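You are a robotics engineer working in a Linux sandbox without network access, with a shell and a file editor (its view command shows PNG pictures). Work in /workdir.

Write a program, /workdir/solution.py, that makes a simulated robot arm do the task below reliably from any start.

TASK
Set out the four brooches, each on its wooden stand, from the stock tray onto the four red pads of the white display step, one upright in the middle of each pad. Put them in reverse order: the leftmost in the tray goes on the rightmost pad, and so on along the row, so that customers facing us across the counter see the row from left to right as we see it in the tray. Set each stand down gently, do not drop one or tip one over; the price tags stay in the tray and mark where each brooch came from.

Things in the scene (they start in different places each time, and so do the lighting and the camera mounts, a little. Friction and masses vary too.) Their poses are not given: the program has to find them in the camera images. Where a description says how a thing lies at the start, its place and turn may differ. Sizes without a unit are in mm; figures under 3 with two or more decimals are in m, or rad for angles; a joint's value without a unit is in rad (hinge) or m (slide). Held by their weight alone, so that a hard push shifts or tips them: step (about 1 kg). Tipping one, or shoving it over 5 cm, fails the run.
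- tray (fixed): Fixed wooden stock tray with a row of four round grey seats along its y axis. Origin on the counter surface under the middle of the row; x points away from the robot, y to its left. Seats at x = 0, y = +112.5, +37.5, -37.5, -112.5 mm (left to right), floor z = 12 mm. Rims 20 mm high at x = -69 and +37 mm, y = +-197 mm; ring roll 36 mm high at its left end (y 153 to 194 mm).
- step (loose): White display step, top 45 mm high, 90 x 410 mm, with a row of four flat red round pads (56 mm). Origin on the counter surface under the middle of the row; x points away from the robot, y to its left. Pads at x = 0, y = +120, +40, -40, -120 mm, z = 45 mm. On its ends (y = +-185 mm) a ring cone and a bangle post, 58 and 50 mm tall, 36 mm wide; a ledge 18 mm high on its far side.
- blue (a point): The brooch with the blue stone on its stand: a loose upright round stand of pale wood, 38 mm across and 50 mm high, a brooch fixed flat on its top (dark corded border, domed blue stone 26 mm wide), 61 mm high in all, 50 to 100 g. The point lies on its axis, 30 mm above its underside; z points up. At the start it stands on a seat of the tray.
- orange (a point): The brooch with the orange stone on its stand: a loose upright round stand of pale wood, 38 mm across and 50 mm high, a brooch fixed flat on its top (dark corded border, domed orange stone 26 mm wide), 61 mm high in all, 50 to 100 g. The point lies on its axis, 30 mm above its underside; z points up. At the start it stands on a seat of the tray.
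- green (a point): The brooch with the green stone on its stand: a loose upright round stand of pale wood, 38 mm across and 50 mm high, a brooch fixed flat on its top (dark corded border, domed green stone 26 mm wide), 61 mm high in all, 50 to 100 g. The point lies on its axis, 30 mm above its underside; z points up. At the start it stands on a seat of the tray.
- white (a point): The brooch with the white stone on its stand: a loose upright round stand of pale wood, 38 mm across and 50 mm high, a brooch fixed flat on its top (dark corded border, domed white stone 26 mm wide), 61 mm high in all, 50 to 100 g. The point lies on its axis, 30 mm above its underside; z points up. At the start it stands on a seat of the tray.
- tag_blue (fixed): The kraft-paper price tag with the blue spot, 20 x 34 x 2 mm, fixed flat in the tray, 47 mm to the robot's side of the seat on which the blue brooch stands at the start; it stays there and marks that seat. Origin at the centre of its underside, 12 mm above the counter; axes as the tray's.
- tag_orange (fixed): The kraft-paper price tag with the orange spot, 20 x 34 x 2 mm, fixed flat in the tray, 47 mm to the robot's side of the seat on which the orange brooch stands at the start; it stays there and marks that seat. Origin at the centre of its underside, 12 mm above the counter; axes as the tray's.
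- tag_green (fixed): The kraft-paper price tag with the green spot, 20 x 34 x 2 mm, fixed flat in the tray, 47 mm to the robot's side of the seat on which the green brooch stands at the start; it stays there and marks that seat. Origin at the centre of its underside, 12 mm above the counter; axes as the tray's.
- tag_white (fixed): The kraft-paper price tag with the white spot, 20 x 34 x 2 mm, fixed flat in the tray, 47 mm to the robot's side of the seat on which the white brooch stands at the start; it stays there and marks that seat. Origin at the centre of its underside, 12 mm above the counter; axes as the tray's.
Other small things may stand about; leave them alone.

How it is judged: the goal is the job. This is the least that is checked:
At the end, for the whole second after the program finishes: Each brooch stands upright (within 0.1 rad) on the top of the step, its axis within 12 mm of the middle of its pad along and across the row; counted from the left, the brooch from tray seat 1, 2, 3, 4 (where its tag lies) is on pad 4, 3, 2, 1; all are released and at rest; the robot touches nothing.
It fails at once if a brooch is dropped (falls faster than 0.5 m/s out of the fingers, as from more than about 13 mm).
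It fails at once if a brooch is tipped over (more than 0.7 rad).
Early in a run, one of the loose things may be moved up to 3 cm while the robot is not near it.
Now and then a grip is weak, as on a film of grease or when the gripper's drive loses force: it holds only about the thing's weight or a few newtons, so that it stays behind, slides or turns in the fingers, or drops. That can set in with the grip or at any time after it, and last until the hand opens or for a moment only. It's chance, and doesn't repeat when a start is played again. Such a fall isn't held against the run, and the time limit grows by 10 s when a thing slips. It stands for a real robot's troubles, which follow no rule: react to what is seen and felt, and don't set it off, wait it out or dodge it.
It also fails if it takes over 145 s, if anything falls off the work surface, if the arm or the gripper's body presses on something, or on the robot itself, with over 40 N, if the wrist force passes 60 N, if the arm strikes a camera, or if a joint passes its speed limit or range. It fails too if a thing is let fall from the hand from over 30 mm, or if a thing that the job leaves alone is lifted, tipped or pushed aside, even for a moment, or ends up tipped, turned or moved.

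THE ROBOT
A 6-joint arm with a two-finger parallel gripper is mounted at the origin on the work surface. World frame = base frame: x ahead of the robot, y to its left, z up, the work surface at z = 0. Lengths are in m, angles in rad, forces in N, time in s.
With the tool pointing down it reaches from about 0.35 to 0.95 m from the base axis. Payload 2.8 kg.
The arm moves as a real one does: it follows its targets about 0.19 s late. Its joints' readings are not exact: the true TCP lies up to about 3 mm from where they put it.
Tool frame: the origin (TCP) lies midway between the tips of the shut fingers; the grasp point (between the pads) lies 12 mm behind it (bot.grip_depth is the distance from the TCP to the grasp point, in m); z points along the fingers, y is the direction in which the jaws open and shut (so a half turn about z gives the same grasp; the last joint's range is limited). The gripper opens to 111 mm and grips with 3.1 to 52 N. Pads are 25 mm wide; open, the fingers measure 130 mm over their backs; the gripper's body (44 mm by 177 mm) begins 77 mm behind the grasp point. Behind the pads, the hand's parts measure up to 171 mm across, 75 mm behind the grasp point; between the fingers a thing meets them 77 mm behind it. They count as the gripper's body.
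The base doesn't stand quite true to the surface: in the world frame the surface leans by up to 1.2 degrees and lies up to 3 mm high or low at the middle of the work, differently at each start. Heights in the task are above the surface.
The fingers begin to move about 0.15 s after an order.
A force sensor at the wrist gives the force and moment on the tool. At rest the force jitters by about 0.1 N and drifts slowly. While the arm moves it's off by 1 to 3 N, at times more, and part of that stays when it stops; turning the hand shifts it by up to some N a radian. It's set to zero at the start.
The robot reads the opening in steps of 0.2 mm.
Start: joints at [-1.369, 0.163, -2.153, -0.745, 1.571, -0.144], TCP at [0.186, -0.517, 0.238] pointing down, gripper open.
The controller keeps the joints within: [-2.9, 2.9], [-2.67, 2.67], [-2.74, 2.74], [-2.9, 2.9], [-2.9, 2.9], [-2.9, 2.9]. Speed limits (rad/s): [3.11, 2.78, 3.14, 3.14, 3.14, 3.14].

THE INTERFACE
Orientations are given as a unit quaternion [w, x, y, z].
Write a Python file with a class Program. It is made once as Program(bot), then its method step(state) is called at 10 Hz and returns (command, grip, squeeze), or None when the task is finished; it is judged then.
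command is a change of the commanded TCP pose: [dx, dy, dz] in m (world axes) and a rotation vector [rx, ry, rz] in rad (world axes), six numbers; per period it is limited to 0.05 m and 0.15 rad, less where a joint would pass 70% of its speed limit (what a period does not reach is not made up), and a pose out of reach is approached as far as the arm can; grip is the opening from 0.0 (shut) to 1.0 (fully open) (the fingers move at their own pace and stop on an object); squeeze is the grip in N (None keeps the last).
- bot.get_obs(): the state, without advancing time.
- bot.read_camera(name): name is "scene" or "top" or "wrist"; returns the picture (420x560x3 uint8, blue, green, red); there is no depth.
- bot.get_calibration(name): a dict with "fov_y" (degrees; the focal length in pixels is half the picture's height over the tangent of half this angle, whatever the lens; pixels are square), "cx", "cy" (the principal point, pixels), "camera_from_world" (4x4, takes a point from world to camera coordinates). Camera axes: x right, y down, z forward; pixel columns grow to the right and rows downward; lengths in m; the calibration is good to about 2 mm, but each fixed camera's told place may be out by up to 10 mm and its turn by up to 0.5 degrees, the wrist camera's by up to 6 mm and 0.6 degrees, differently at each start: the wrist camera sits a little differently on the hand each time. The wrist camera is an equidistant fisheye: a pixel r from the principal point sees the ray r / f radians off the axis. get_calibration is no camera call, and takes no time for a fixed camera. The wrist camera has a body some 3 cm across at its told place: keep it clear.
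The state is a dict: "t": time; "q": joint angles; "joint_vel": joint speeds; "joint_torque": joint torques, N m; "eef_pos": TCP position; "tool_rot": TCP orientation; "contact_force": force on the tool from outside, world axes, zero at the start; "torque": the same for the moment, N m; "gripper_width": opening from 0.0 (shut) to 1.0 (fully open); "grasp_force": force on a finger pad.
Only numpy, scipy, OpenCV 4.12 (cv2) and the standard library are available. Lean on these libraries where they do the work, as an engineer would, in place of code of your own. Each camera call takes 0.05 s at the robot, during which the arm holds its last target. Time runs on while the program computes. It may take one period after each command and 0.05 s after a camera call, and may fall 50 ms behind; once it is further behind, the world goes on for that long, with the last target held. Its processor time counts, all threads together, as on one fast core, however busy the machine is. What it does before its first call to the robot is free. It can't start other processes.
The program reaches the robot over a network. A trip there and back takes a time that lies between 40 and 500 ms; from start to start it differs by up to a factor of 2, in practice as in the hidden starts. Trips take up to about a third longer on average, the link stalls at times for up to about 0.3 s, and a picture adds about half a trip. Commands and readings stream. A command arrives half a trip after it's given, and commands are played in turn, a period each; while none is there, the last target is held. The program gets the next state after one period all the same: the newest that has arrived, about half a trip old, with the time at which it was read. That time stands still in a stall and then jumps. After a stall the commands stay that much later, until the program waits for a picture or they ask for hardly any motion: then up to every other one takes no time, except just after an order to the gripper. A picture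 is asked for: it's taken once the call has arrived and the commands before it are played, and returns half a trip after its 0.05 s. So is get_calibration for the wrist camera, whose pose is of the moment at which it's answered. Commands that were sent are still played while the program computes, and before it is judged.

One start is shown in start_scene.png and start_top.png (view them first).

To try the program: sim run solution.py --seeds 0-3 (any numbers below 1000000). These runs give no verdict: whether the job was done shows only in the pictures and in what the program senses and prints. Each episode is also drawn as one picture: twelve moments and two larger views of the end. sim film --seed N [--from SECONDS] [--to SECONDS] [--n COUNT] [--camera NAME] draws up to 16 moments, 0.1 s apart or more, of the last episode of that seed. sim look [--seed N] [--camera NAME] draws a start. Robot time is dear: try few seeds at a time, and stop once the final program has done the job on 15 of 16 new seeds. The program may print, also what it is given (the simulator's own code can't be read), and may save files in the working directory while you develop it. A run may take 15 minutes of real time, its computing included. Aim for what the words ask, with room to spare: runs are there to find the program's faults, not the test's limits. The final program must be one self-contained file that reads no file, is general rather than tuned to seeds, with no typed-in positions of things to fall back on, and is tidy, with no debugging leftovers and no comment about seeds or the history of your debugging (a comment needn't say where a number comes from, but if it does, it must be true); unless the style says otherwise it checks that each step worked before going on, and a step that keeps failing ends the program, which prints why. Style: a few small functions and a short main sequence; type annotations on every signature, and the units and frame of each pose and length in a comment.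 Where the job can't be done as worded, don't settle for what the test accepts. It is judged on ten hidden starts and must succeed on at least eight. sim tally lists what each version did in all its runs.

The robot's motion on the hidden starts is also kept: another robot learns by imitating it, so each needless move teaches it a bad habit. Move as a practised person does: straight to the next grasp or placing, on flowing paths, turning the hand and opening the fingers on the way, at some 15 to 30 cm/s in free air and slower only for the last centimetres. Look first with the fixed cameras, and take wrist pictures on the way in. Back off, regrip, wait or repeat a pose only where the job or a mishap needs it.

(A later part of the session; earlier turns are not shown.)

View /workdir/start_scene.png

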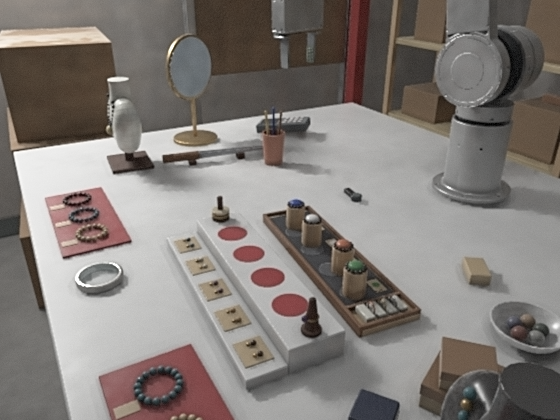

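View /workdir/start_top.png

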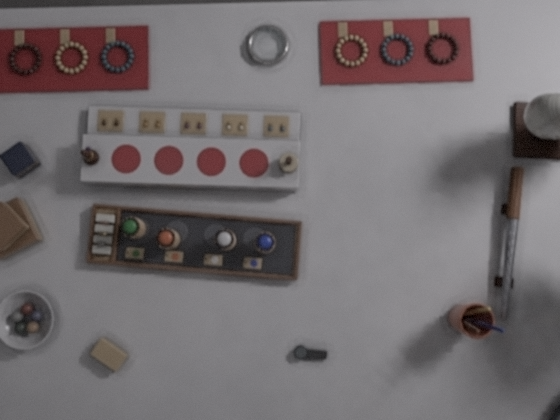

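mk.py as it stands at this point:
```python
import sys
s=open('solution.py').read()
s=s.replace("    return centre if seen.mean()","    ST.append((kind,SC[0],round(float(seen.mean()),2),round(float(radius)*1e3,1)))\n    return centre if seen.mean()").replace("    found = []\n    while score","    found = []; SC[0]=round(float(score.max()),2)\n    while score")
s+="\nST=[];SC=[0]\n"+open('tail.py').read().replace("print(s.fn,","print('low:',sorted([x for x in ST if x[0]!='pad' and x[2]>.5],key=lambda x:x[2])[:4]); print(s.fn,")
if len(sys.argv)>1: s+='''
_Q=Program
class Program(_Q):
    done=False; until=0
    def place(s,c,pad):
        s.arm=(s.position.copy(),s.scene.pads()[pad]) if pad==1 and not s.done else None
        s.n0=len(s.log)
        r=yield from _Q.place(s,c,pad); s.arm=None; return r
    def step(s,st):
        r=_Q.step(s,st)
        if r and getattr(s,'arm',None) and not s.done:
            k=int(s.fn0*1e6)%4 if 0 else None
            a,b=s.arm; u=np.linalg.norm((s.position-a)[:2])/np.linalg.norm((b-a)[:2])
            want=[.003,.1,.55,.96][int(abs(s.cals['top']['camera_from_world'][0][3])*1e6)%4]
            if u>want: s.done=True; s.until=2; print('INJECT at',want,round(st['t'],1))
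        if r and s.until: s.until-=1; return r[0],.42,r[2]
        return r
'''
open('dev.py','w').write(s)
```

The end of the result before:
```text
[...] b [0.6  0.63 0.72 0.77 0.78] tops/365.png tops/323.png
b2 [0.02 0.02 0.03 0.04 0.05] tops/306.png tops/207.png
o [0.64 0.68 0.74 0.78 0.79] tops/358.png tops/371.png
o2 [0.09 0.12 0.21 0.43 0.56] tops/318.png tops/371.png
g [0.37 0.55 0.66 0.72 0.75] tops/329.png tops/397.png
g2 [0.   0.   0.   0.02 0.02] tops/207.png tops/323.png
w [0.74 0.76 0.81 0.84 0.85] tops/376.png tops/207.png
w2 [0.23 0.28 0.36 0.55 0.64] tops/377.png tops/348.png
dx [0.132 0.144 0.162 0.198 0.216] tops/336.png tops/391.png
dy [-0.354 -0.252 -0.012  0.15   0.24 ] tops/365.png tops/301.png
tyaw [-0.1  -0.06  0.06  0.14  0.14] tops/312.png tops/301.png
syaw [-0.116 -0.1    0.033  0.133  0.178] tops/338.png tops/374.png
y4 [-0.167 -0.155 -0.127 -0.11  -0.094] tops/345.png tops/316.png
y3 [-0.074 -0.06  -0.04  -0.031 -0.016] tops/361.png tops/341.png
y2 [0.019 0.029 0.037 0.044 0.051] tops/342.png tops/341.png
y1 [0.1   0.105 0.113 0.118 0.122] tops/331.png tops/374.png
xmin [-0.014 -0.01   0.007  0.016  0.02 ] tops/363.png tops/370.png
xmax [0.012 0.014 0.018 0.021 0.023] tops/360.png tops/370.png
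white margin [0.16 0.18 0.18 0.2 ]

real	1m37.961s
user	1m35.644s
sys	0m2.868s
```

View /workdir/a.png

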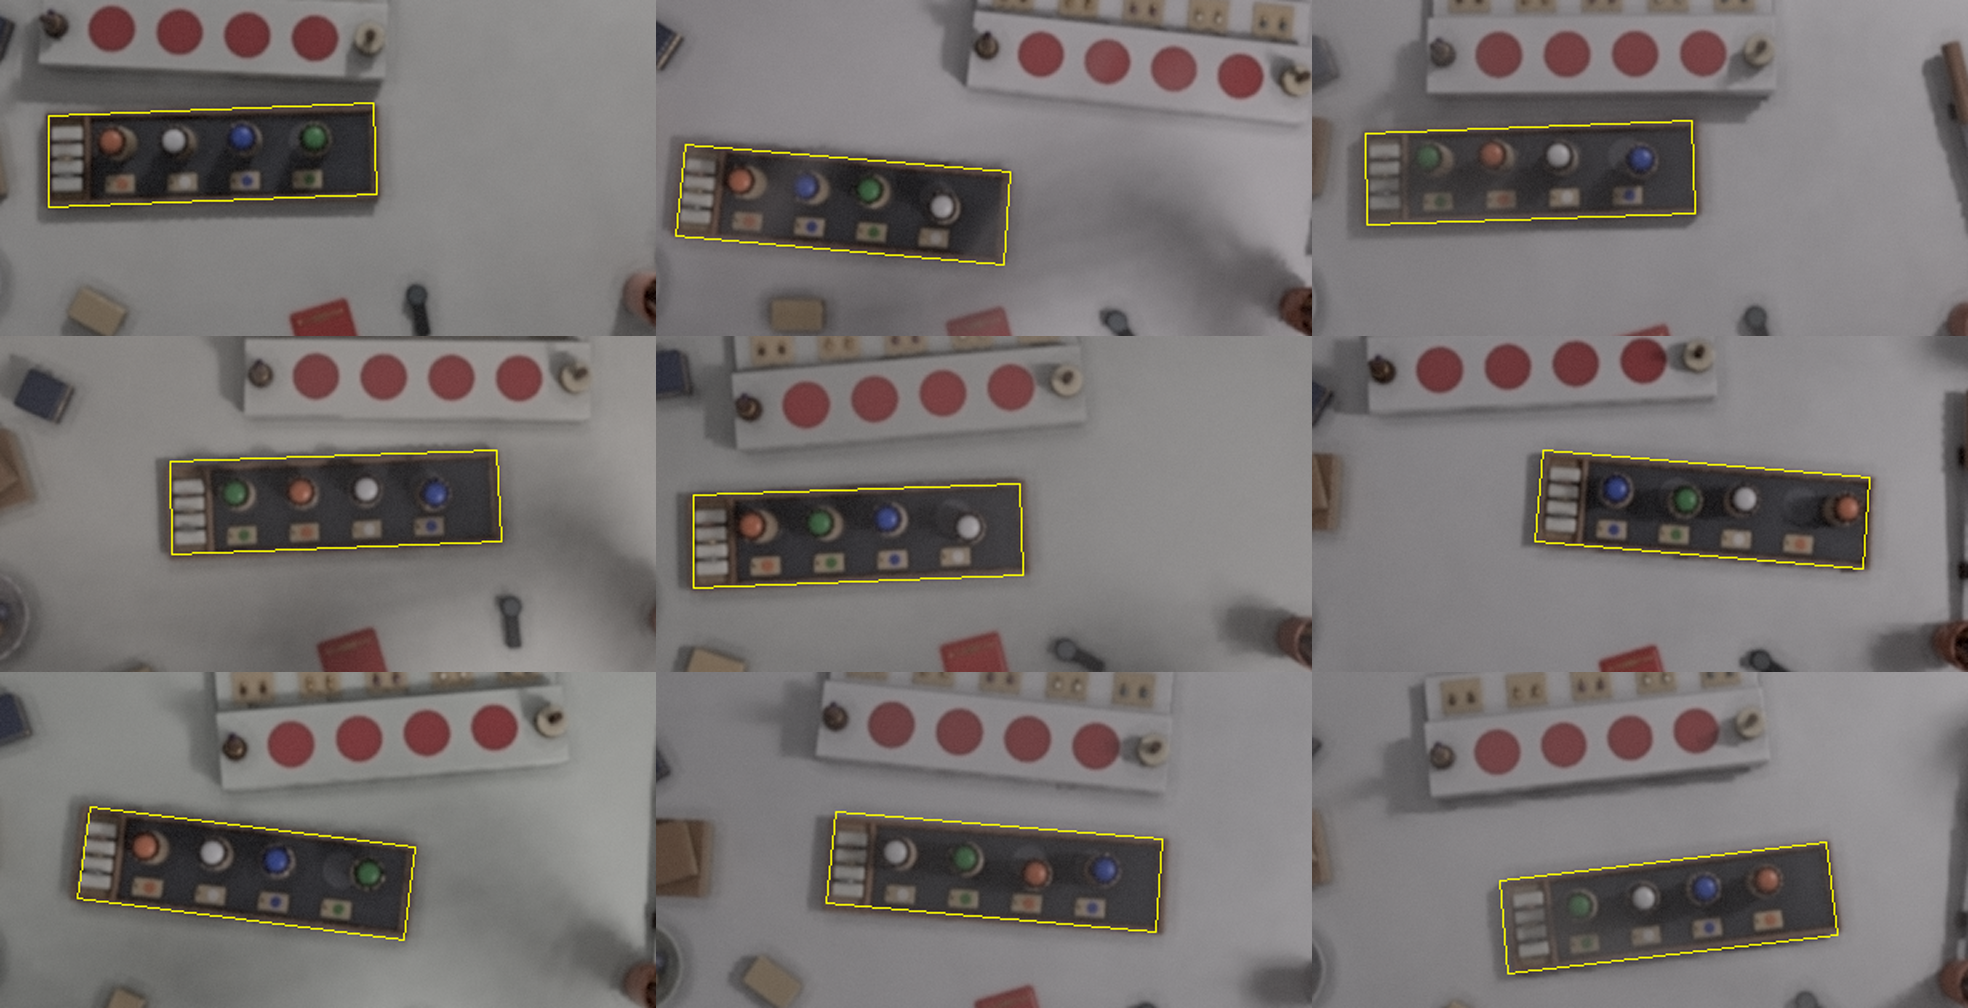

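```bash
cd /workdir; python3 mk.py; sim run dev.py --seeds 207,329,345,365 | grep -v drawn
```

```text
seed 207: ran (54.31 s, 0.46 s of it while the program computed)
  peaks (forces smoothed over 0.04 s; joint_speed as a share of its limit): {'wrist_N': 13.3, 'joint_speed': 0.29}
  printed:
    14.4 green hang [  1.3   1.7 -19.1] touch -1.9 F 8.5 n 31 off [ 0.5 -1.2] pads [2, 2]
       WEAK from 19.4 (grip at 19.1) n=6 [530.  77.  34.] 6.9
    20.0 s: the blue brooch slipped out of the fingers.
       WEAK from 24.1 (grip at 23.8) n=43 [533.  76.  34.] 11.7
    29.6 blue hang [  1.1   1.2 -20.6] touch -2.2 F 2.1 n 29 off [ 0.3 -2. ] pads [2, 2]
    40.0 white hang [  1.3   0.8 -20.5] touch -1.8 F 7.0 n 29 off [ 0.6 -1.9] pads [2, 3]
    51.5 orange hang [  1.3   0.3 -20.5] touch -1.8 F 7.4 n 30 off [ 0.5 -2.2] pads [1, 1]
    All four brooches are set out.
    low: [('white', 0.67, 0.63, 12.7), ('blue', 0.81, 0.65, 13.0), ('green', 0.69, 0.67, 13.0), ('orange', 0.81, 0.68, 13.1)]
    data/r_44212.pkl [-4.4  2.2  0.5 -5.3 -6.4 -6.7  1.4 -8.3 -5. ]
seed 329: ran (46.93 s, 0.25 s of it while the program computed)
  peaks (forces smoothed over 0.04 s; joint_speed as a share of its limit): {'wrist_N': 12.91, 'joint_speed': 0.28}
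  printed:
    12.5 orange hang [  0.4   1.4 -17.9] touch 0.1 F 5.9 n 24 off [ 1.3 -0.5] pads [2, 2]
    23.2 blue hang [  0.3   1.6 -20.6] touch -0.8 F 9.0 n 26 off [ 0.9 -1.1] pads [2, 3]
    33.6 white hang [  0.3   1.6 -20.7] touch -1.3 F 8.4 n 27 off [ 0.8 -1.5] pads [2, 3]
    44.4 green hang [  0.5   0.5 -20.7] touch -1.1 F 9.9 n 27 off [ 0.8 -1.8] pads [1, 2]
    All four brooches are set out.
    low: [('blue', 0.77, 0.53, 11.9), ('orange', 0.8, 0.57, 12.7), ('white', 0.65, 0.65, 12.6), ('green', 0.67, 0.82, 13.0)]
    data/r_39209.pkl [  1.2  -2.7   1.7   0.5 -10.6  -0.8   0.3  -4.2  -9.7]
seed 345: ran (49.51 s, 0.4 s of it while the program computed)
  peaks (forces smoothed over 0.04 s; joint_speed as a share of its limit): {'wrist_N': 16.12, 'joint_speed': 0.3}
  printed:
    13.8 orange hang [  0.4   1.4 -22.4] touch 1.6 F 3.0 n 19 off [1.2 0.7] pads [3, 2]
    25.4 white hang [  0.9   2.3 -20.6] touch -0.2 F 7.3 n 25 off [ 0.8 -0.7] pads [2, 3]
    36.6 green hang [  1.    1.  -20.7] touch -0.9 F 9.8 n 29 off [ 0.9 -1.5] pads [2, 3]
    46.9 blue hang [  1.    0.9 -20.7] touch -1.1 F 9.0 n 27 off [ 0.7 -1.6] pads [1, 2]
    All four brooches are set out.
    low: [('green', 0.49, 0.82, 12.6), ('green', 0.62, 0.85, 13.0), ('green', 0.63, 0.93, 12.9), ('blue', 0.8, 0.93, 13.0)]
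    data/r_42140.pkl [ 2.5  2.7  1.7  3.1 -2.6 -5.9 -3.1 -9.7 -4.5]
seed 365: ran (51.73 s, 0.32 s of it while the program computed)
  peaks (forces smoothed over 0.04 s; joint_speed as a share of its limit): {'wrist_N': 13.62, 'joint_speed': 0.32}
  printed:
    12.7 white hang [ -0.    1.8 -22.5] touch 1.9 F 8.5 n 20 off [ 2.2 -0.3] pads [2, 2]
    23.1 green hang [ -0.2   1.  -20.7] touch 0.4 F 10.2 n 23 off [ 0.9 -1. ] pads [3, 3]
    35.0 blue hang [  0.1   0.5 -20.9] touch -0.7 F 9.0 n 26 off [ 0.6 -1.7] pads [3, 3]
    49.2 orange hang [  0.2   0.5 -21.5] touch -2.6 F 7.4 n 32 off [ 0.1 -3.3] pads [2, 2]
    All four brooches are set out.
    low: [('green', 0.63, 0.68, 12.9), ('blue', 0.56, 0.7, 12.1), ('blue', 0.82, 0.77, 12.8), ('orange', 0.85, 0.83, 13.0)]
    data/r_49506.pkl [  4.8   0.7  -0.4  -4.  -11.   -0.3  -5.3   3.  -10.1]
4 run
```

```bash
cd /workdir; sim run solution.py --seeds 500-507 | grep -v -e drawn -e printed:; sim run solution.py --seeds 508-515 | grep -v -e drawn -e printed:
python3 - <<'E'
import cv2,glob,numpy as np
ims=[]
for s in range(500,516):
    im=cv2.imread(glob.glob(f'pics/film_*_{s}.png')[0]); t=im[675:,600:][70:350,30:530].copy(); cv2.putText(t,str(s),(5,270),0,.7,(0,255,255),2); ims.append(t)
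cv2.imwrite('a.png',np.vstack([np.hstack(ims[i:i+4]) for i in range(0,16,4)]))
ims=[cv2.imread(glob.glob(f'pics/film_*_{s}.png')[0])[450:675,900:][60:210,60:260] for s in range(500,516)]
cv2.imwrite('b.png',cv2.resize(np.vstack([np.hstack(ims[i:i+4]) for i in range(0,16,4)]),None,fx=2.4,fy=2.4,interpolation=cv2.INTER_CUBIC))
E
```

View /workdir/a.png

View /workdir/b.png

```text
seed 500: ran (45.15 s, 0.55 s of it while the program computed)
  peaks (forces smoothed over 0.04 s; joint_speed as a share of its limit): {'wrist_N': 11.16, 'joint_speed': 0.3}
    All four brooches are set out.
seed 501: ran (45.98 s, 0.41 s of it while the program computed)
  peaks (forces smoothed over 0.04 s; joint_speed as a share of its limit): {'wrist_N': 12.56, 'joint_speed': 0.28}
    All four brooches are set out.
seed 502: ran (51.7 s, 0.43 s of it while the program computed)
  peaks (forces smoothed over 0.04 s; joint_speed as a share of its limit): {'wrist_N': 13.43, 'joint_speed': 0.3}
    18.1 s: the blue brooch slipped out of the fingers.
    All four brooches are set out.
seed 503: ran (42.8 s, 0.34 s of it while the program computed)
  peaks (forces smoothed over 0.04 s; joint_speed as a share of its limit): {'wrist_N': 12.84, 'joint_speed': 0.29}
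    All four brooches are set out.
seed 504: ran (50.76 s, 0.25 s of it while the program computed)
  peaks (forces smoothed over 0.04 s; joint_speed as a share of its limit): {'wrist_N': 13.73, 'joint_speed': 0.28}
    30.1 s: the green brooch slipped out of the fingers.
    All four brooches are set out.
seed 505: ran (44.93 s, 0.46 s of it while the program computed)
  peaks (forces smoothed over 0.04 s; joint_speed as a share of its limit): {'wrist_N': 14.68, 'joint_speed': 0.26}
    All four brooches are set out.
seed 506: ran (44.66 s, 0.47 s of it while the program computed)
  peaks (forces smoothed over 0.04 s; joint_speed as a share of its limit): {'wrist_N': 12.4, 'joint_speed': 0.3}
    All four brooches are set out.
seed 507: ran (45.22 s, 0.46 s of it while the program computed)
  peaks (forces smoothed over 0.04 s; joint_speed as a share of its limit): {'wrist_N': 14.12, 'joint_speed': 0.29}
    All four brooches are set out.
8 run
seed 508: ran (51.78 s, 0.49 s of it while the program computed)
  peaks (forces smoothed over 0.04 s; joint_speed as a share of its limit): {'wrist_N': 15.97, 'joint_speed': 0.32}
    39.8 s: the orange brooch slipped out of the fingers.
    All four brooches are set out.
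seed 509: ran (51.49 s, 0.35 s of it while the program computed)
  peaks (forces smoothed over 0.04 s; joint_speed as a share of its limit): {'wrist_N': 13.88, 'joint_speed': 0.29}
    All four brooches are set out.
seed 510: ran (46.96 s, 0.48 s of it while the program computed)
  peaks (forces smoothed over 0.04 s; joint_speed as a share of its limit): {'wrist_N': 15.94, 'joint_speed': 0.3}
    All four brooches are set out.
seed 511: ran (52.42 s, 0.24 s of it while the program computed)
  peaks (forces smoothed over 0.04 s; joint_speed as a share of its limit): {'wrist_N': 17.15, 'joint_speed': 0.27}
    28.9 s: the orange brooch slipped out of the fingers.
    All four brooches are set out.
seed 512: ran (44.76 s, 0.56 s of it while the program computed)
  peaks (forces smoothed over 0.04 s; joint_speed as a share of its limit): {'wrist_N': 12.34, 'joint_speed': 0.31}
    All four brooches are set out.
seed 513: ran (42.68 s, 0.38 s of it while the program computed)
  peaks (forces smoothed over 0.04 s; joint_speed as a share of its limit): {'wrist_N': 13.69, 'joint_speed': 0.29}
    All four brooches are set out.
seed 514: ran (48.1 s, 0.33 s of it while the program computed)
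  peaks (forces smoothed over 0.04 s; joint_speed as a share of its limit): {'wrist_N': 11.92, 'joint_speed': 0.3}
    8.1 s: the blue brooch slipped out of the fingers.
    All four brooches are set out.
seed 515: ran (47.51 s, 0.3 s of it while the program computed)
  peaks (forces smoothed over 0.04 s; joint_speed as a share of its limit): {'wrist_N': 16.33, 'joint_speed': 0.27}
    All four brooches are set out.
8 run
```

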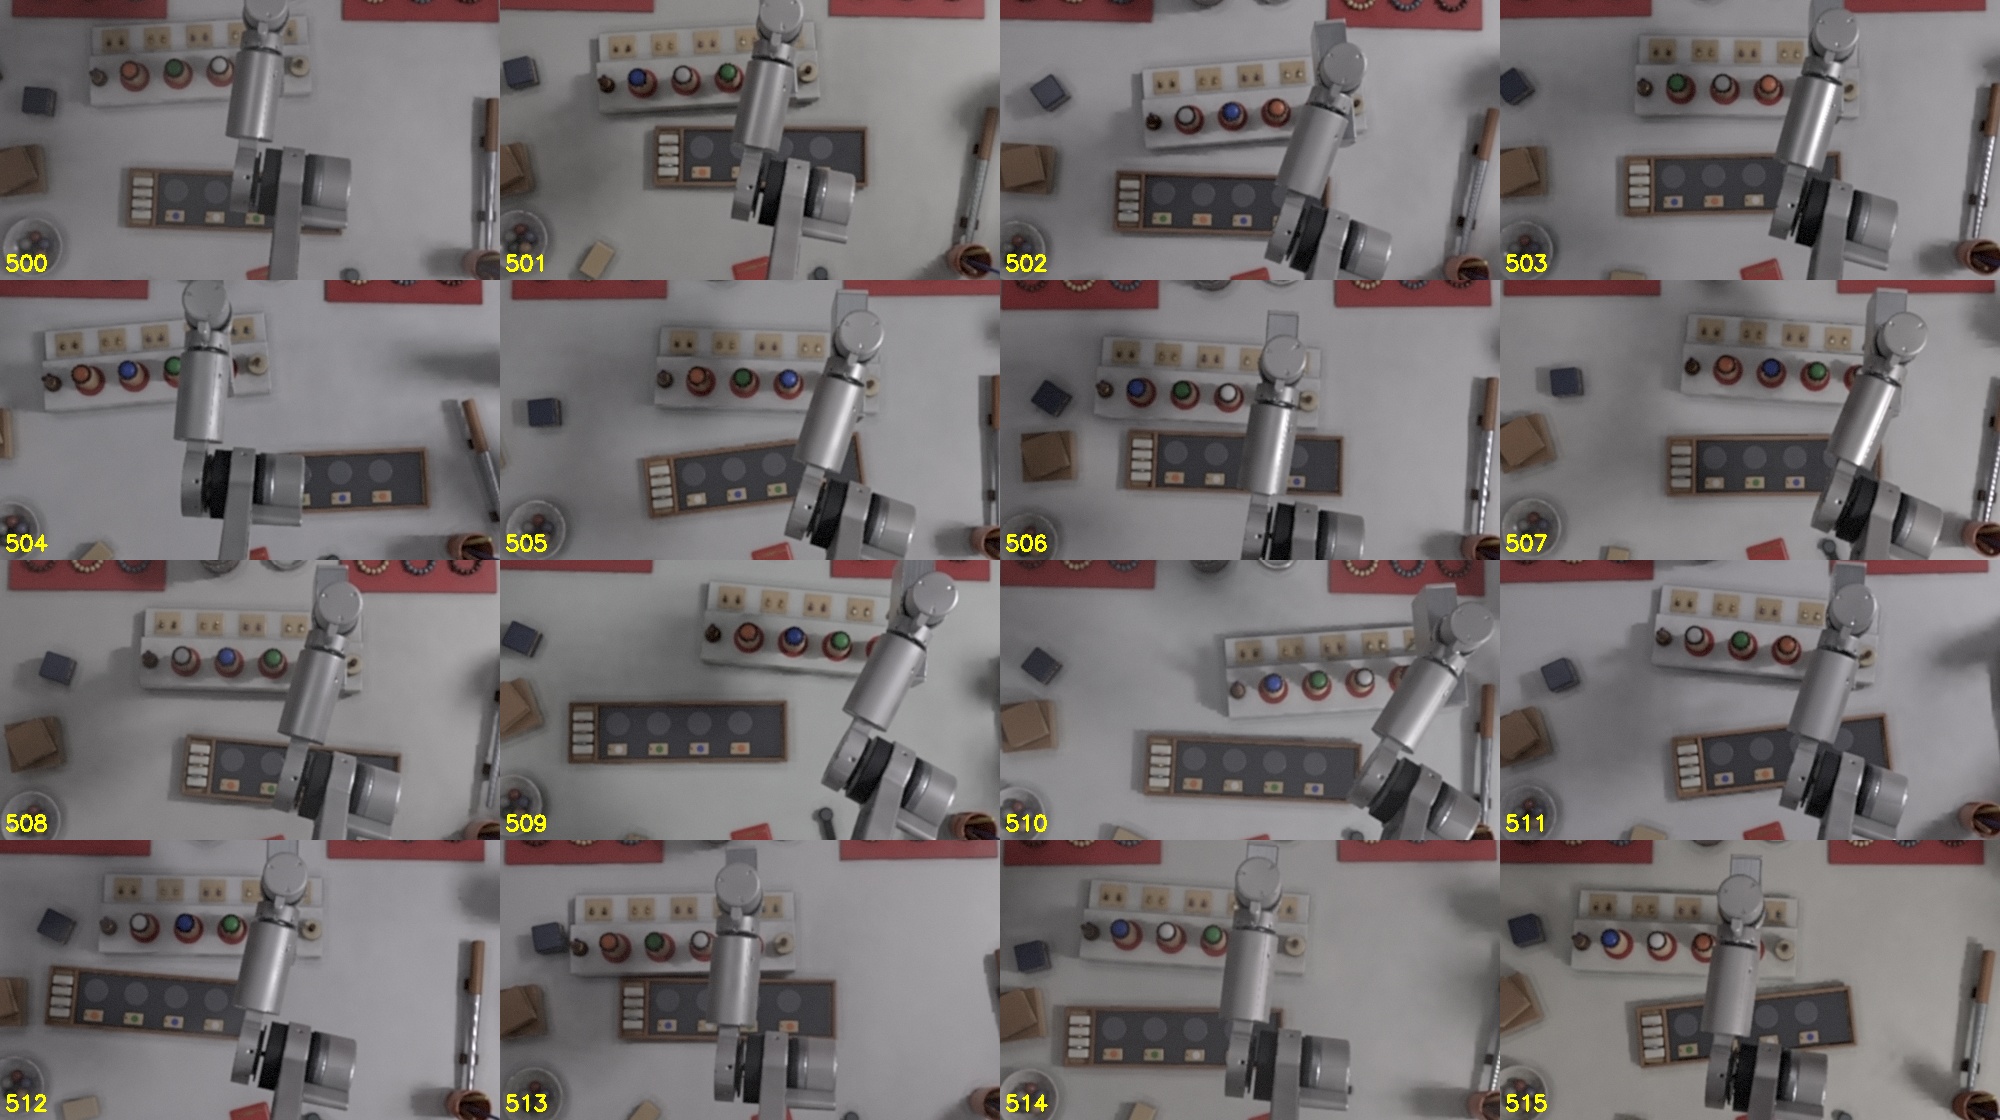

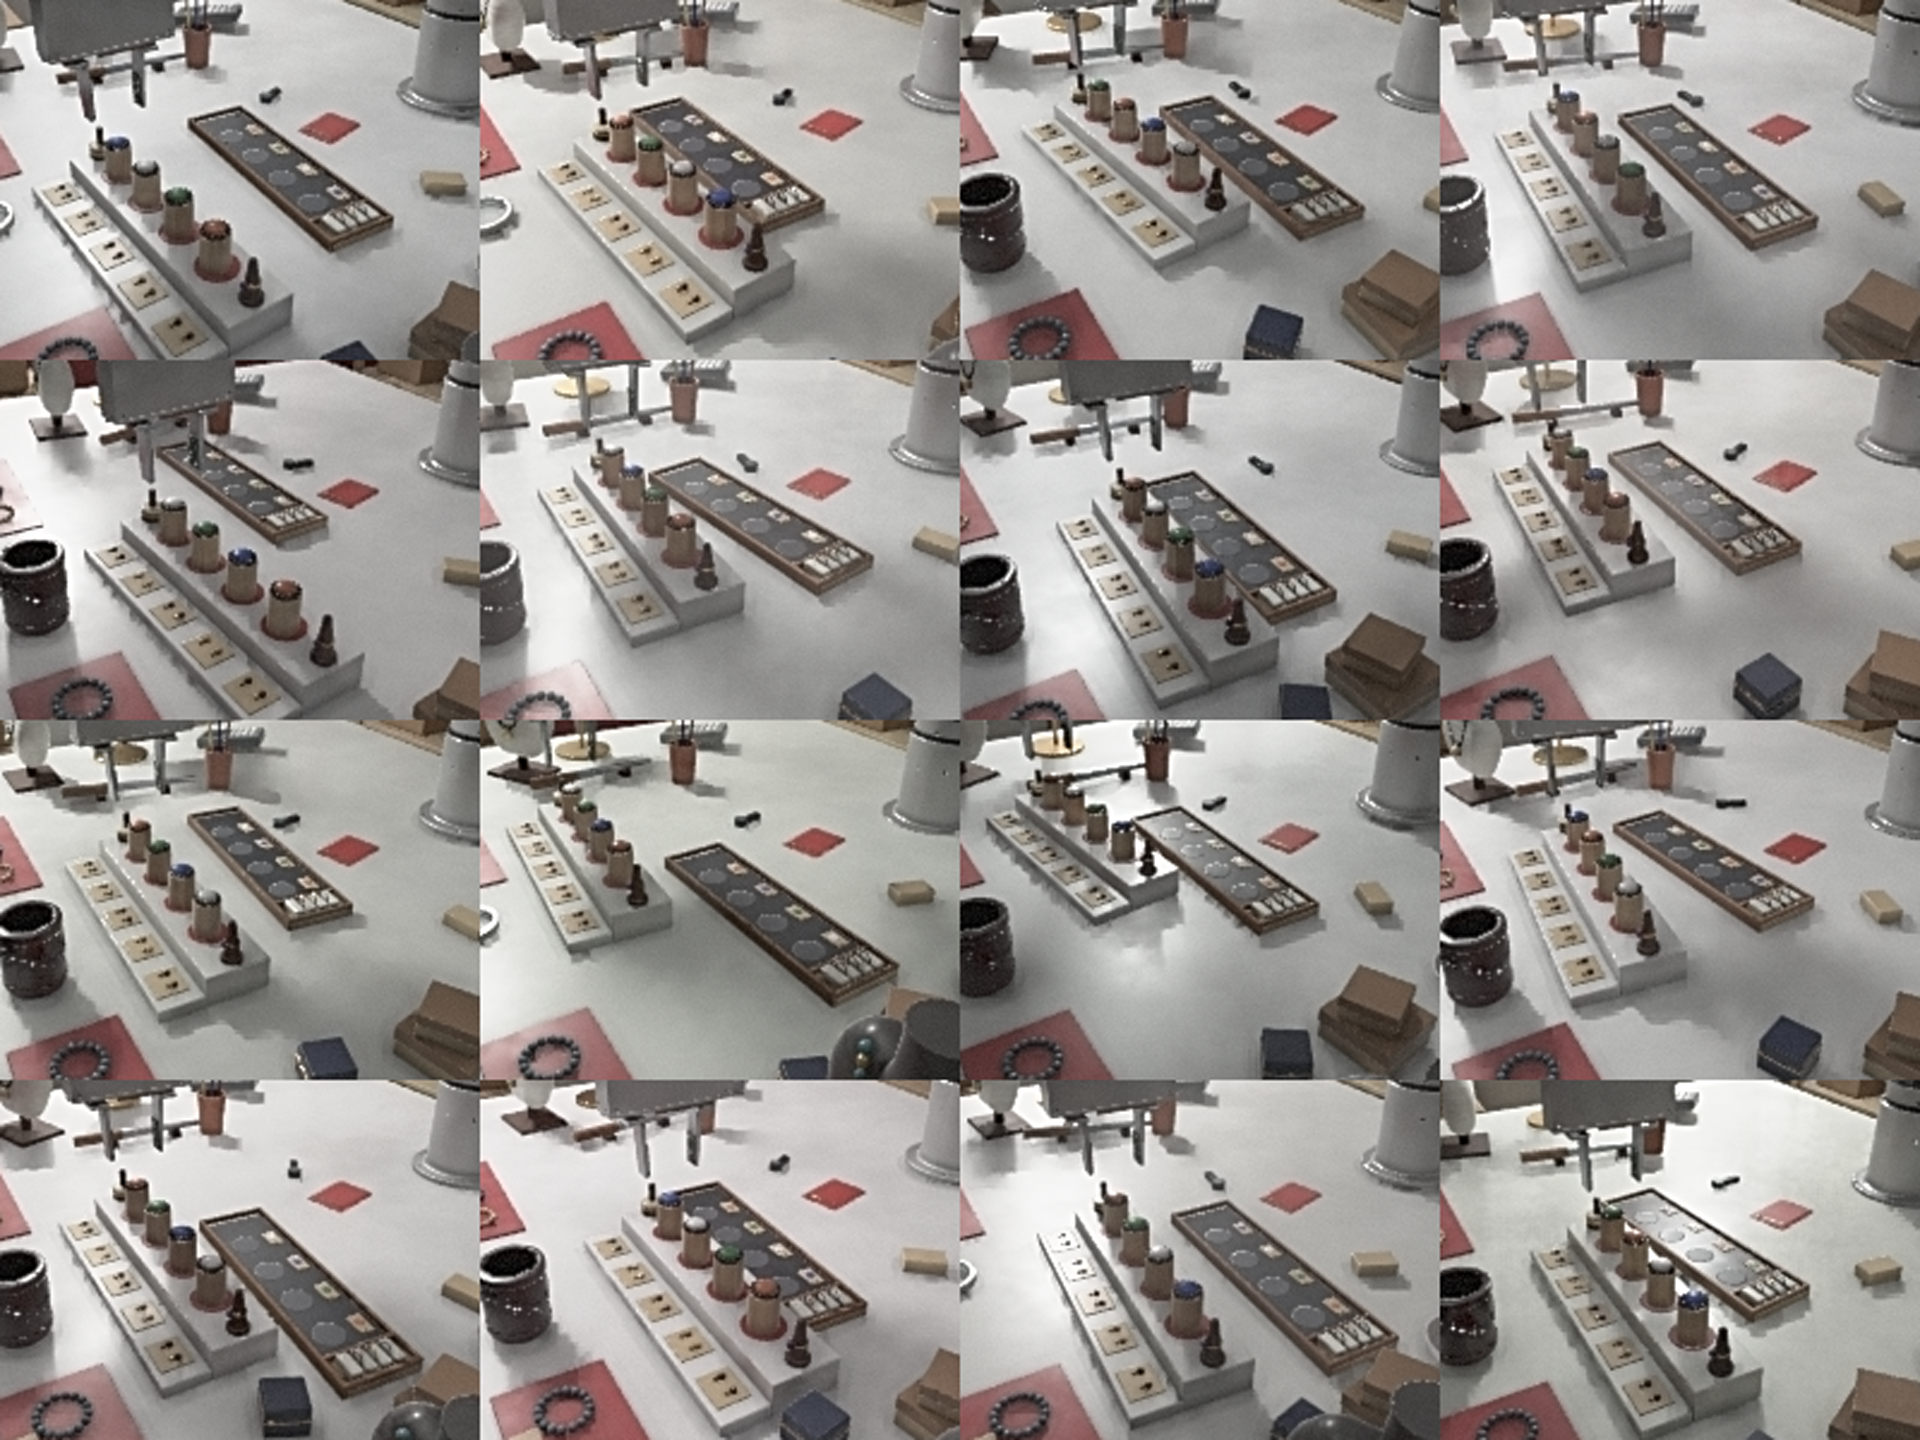

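```bash
cd /workdir; i=0; for p in "502 18.1" "504 30.1" "508 39.8" "511 28.9" "514 8.1"; do set -- $p; f=$(sim film --seed $1 --from $(python3 -c "print($2-1.0)") --to $(python3 -c "print($2+0.5)") --n 4 --camera wrist | sed 's/picture: //'); cp $f s$i.png; i=$((i+1)); done
python3 -c "
import cv2,numpy as np
ims=[cv2.imread(f's{i}.png') for i in range(5)]
cv2.imwrite('/tmp/slips.png',np.vstack(ims))"
mkdir -p /tmp/dev; mv data tops s?.png a.png b.png e?.png *_all.png $(ls *.py | grep -v '^solution.py$') /tmp/dev/; rm -rf __pycache__; ls; wc -l solution.py; grep -n -i -E 'seed|debug|pickle|open\(' solution.py; sim tally | tail -12
```

View /tmp/slips.png

```text
pics
solution.py
start_scene.png
start_top.png
612 solution.py
version 1, probe.py: 8 runs, on seeds 0-7; peak wrist force 0 N, highest fall 0 mm, largest shift of a thing to be left alone 0 mm
version 2, probe.py: 2 runs, on seeds 2-3; peak wrist force 2 N, highest fall 0 mm, largest shift of a thing to be left alone 0 mm
version 3, probe.py: 1 runs, on seeds 3; peak wrist force 1 N, highest fall 0 mm, largest shift of a thing to be left alone 0 mm
version 4, probe.py: 2 runs, on seeds 0,7; peak wrist force 25 N, highest fall 0 mm, largest shift of a thing to be left alone 0 mm
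version 5, dev.py: 3 runs, on seeds 0-2; peak wrist force 14 N, highest fall 30 mm, largest shift of a thing to be left alone 0 mm
version 6, dev.py: 8 runs, on seeds 1,3-9; peak wrist force 18 N, highest fall 0 mm, largest shift of a thing to be left alone 0 mm
version 7, dev.py: 4 runs, on seeds 0,3-4,7; peak wrist force 16 N, highest fall 41 mm, largest shift of a thing to be left alone 0 mm
version 8, solution.py: 8 runs, on seeds 100-107; peak wrist force 28 N, highest fall 0 mm, largest shift of a thing to be left alone 0 mm
version 9, dev.py: 1 runs, on seeds 100; peak wrist force 27 N, highest fall 0 mm, largest shift of a thing to be left alone 0 mm
version 10, solution.py: 8 runs, on seeds 200-207; peak wrist force 15 N, highest fall 0 mm, largest shift of a thing to be left alone 0 mm
version 11, dev.py: 4 runs, on seeds 207,329,345,365; peak wrist force 16 N, highest fall 0 mm, largest shift of a thing to be left alone 0 mm
version 12, solution.py as it stands: 16 runs, on seeds 500-515; peak wrist force 17 N, highest fall 0 mm, largest shift of a thing to be left alone 0 mm
```

```text
read_image /tmp/slips.png failed: ret.returncode=1, ret.stderr=b'convert: the picture is 1200x4500 pixels; each side may be at most 4096\n'
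```

```bash
python3 -c "
import cv2,numpy as np
ims=[cv2.resize(cv2.imread(f'/tmp/dev/s{i}.png'),None,fx=.5,fy=.5) for i in range(5)]; ims.append(ims[0]*0)
cv2.imwrite('/tmp/slips.png',np.vstack([np.hstack(ims[:3]),np.hstack(ims[3:])]))"
```

View /tmp/slips.png

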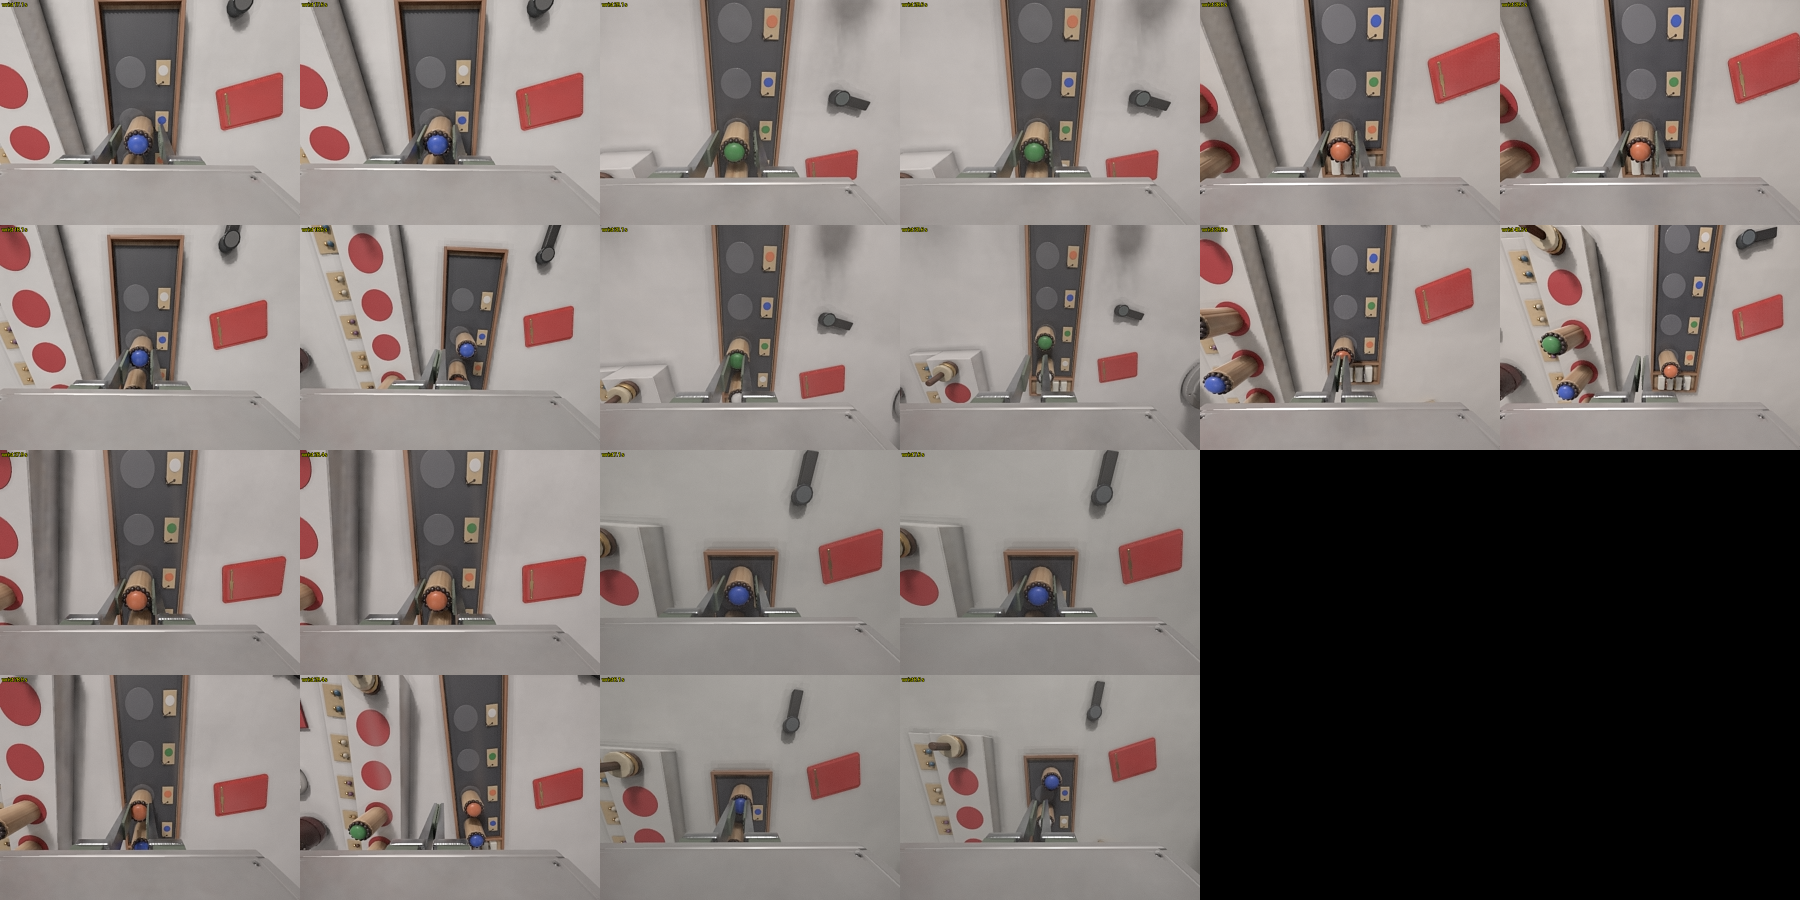

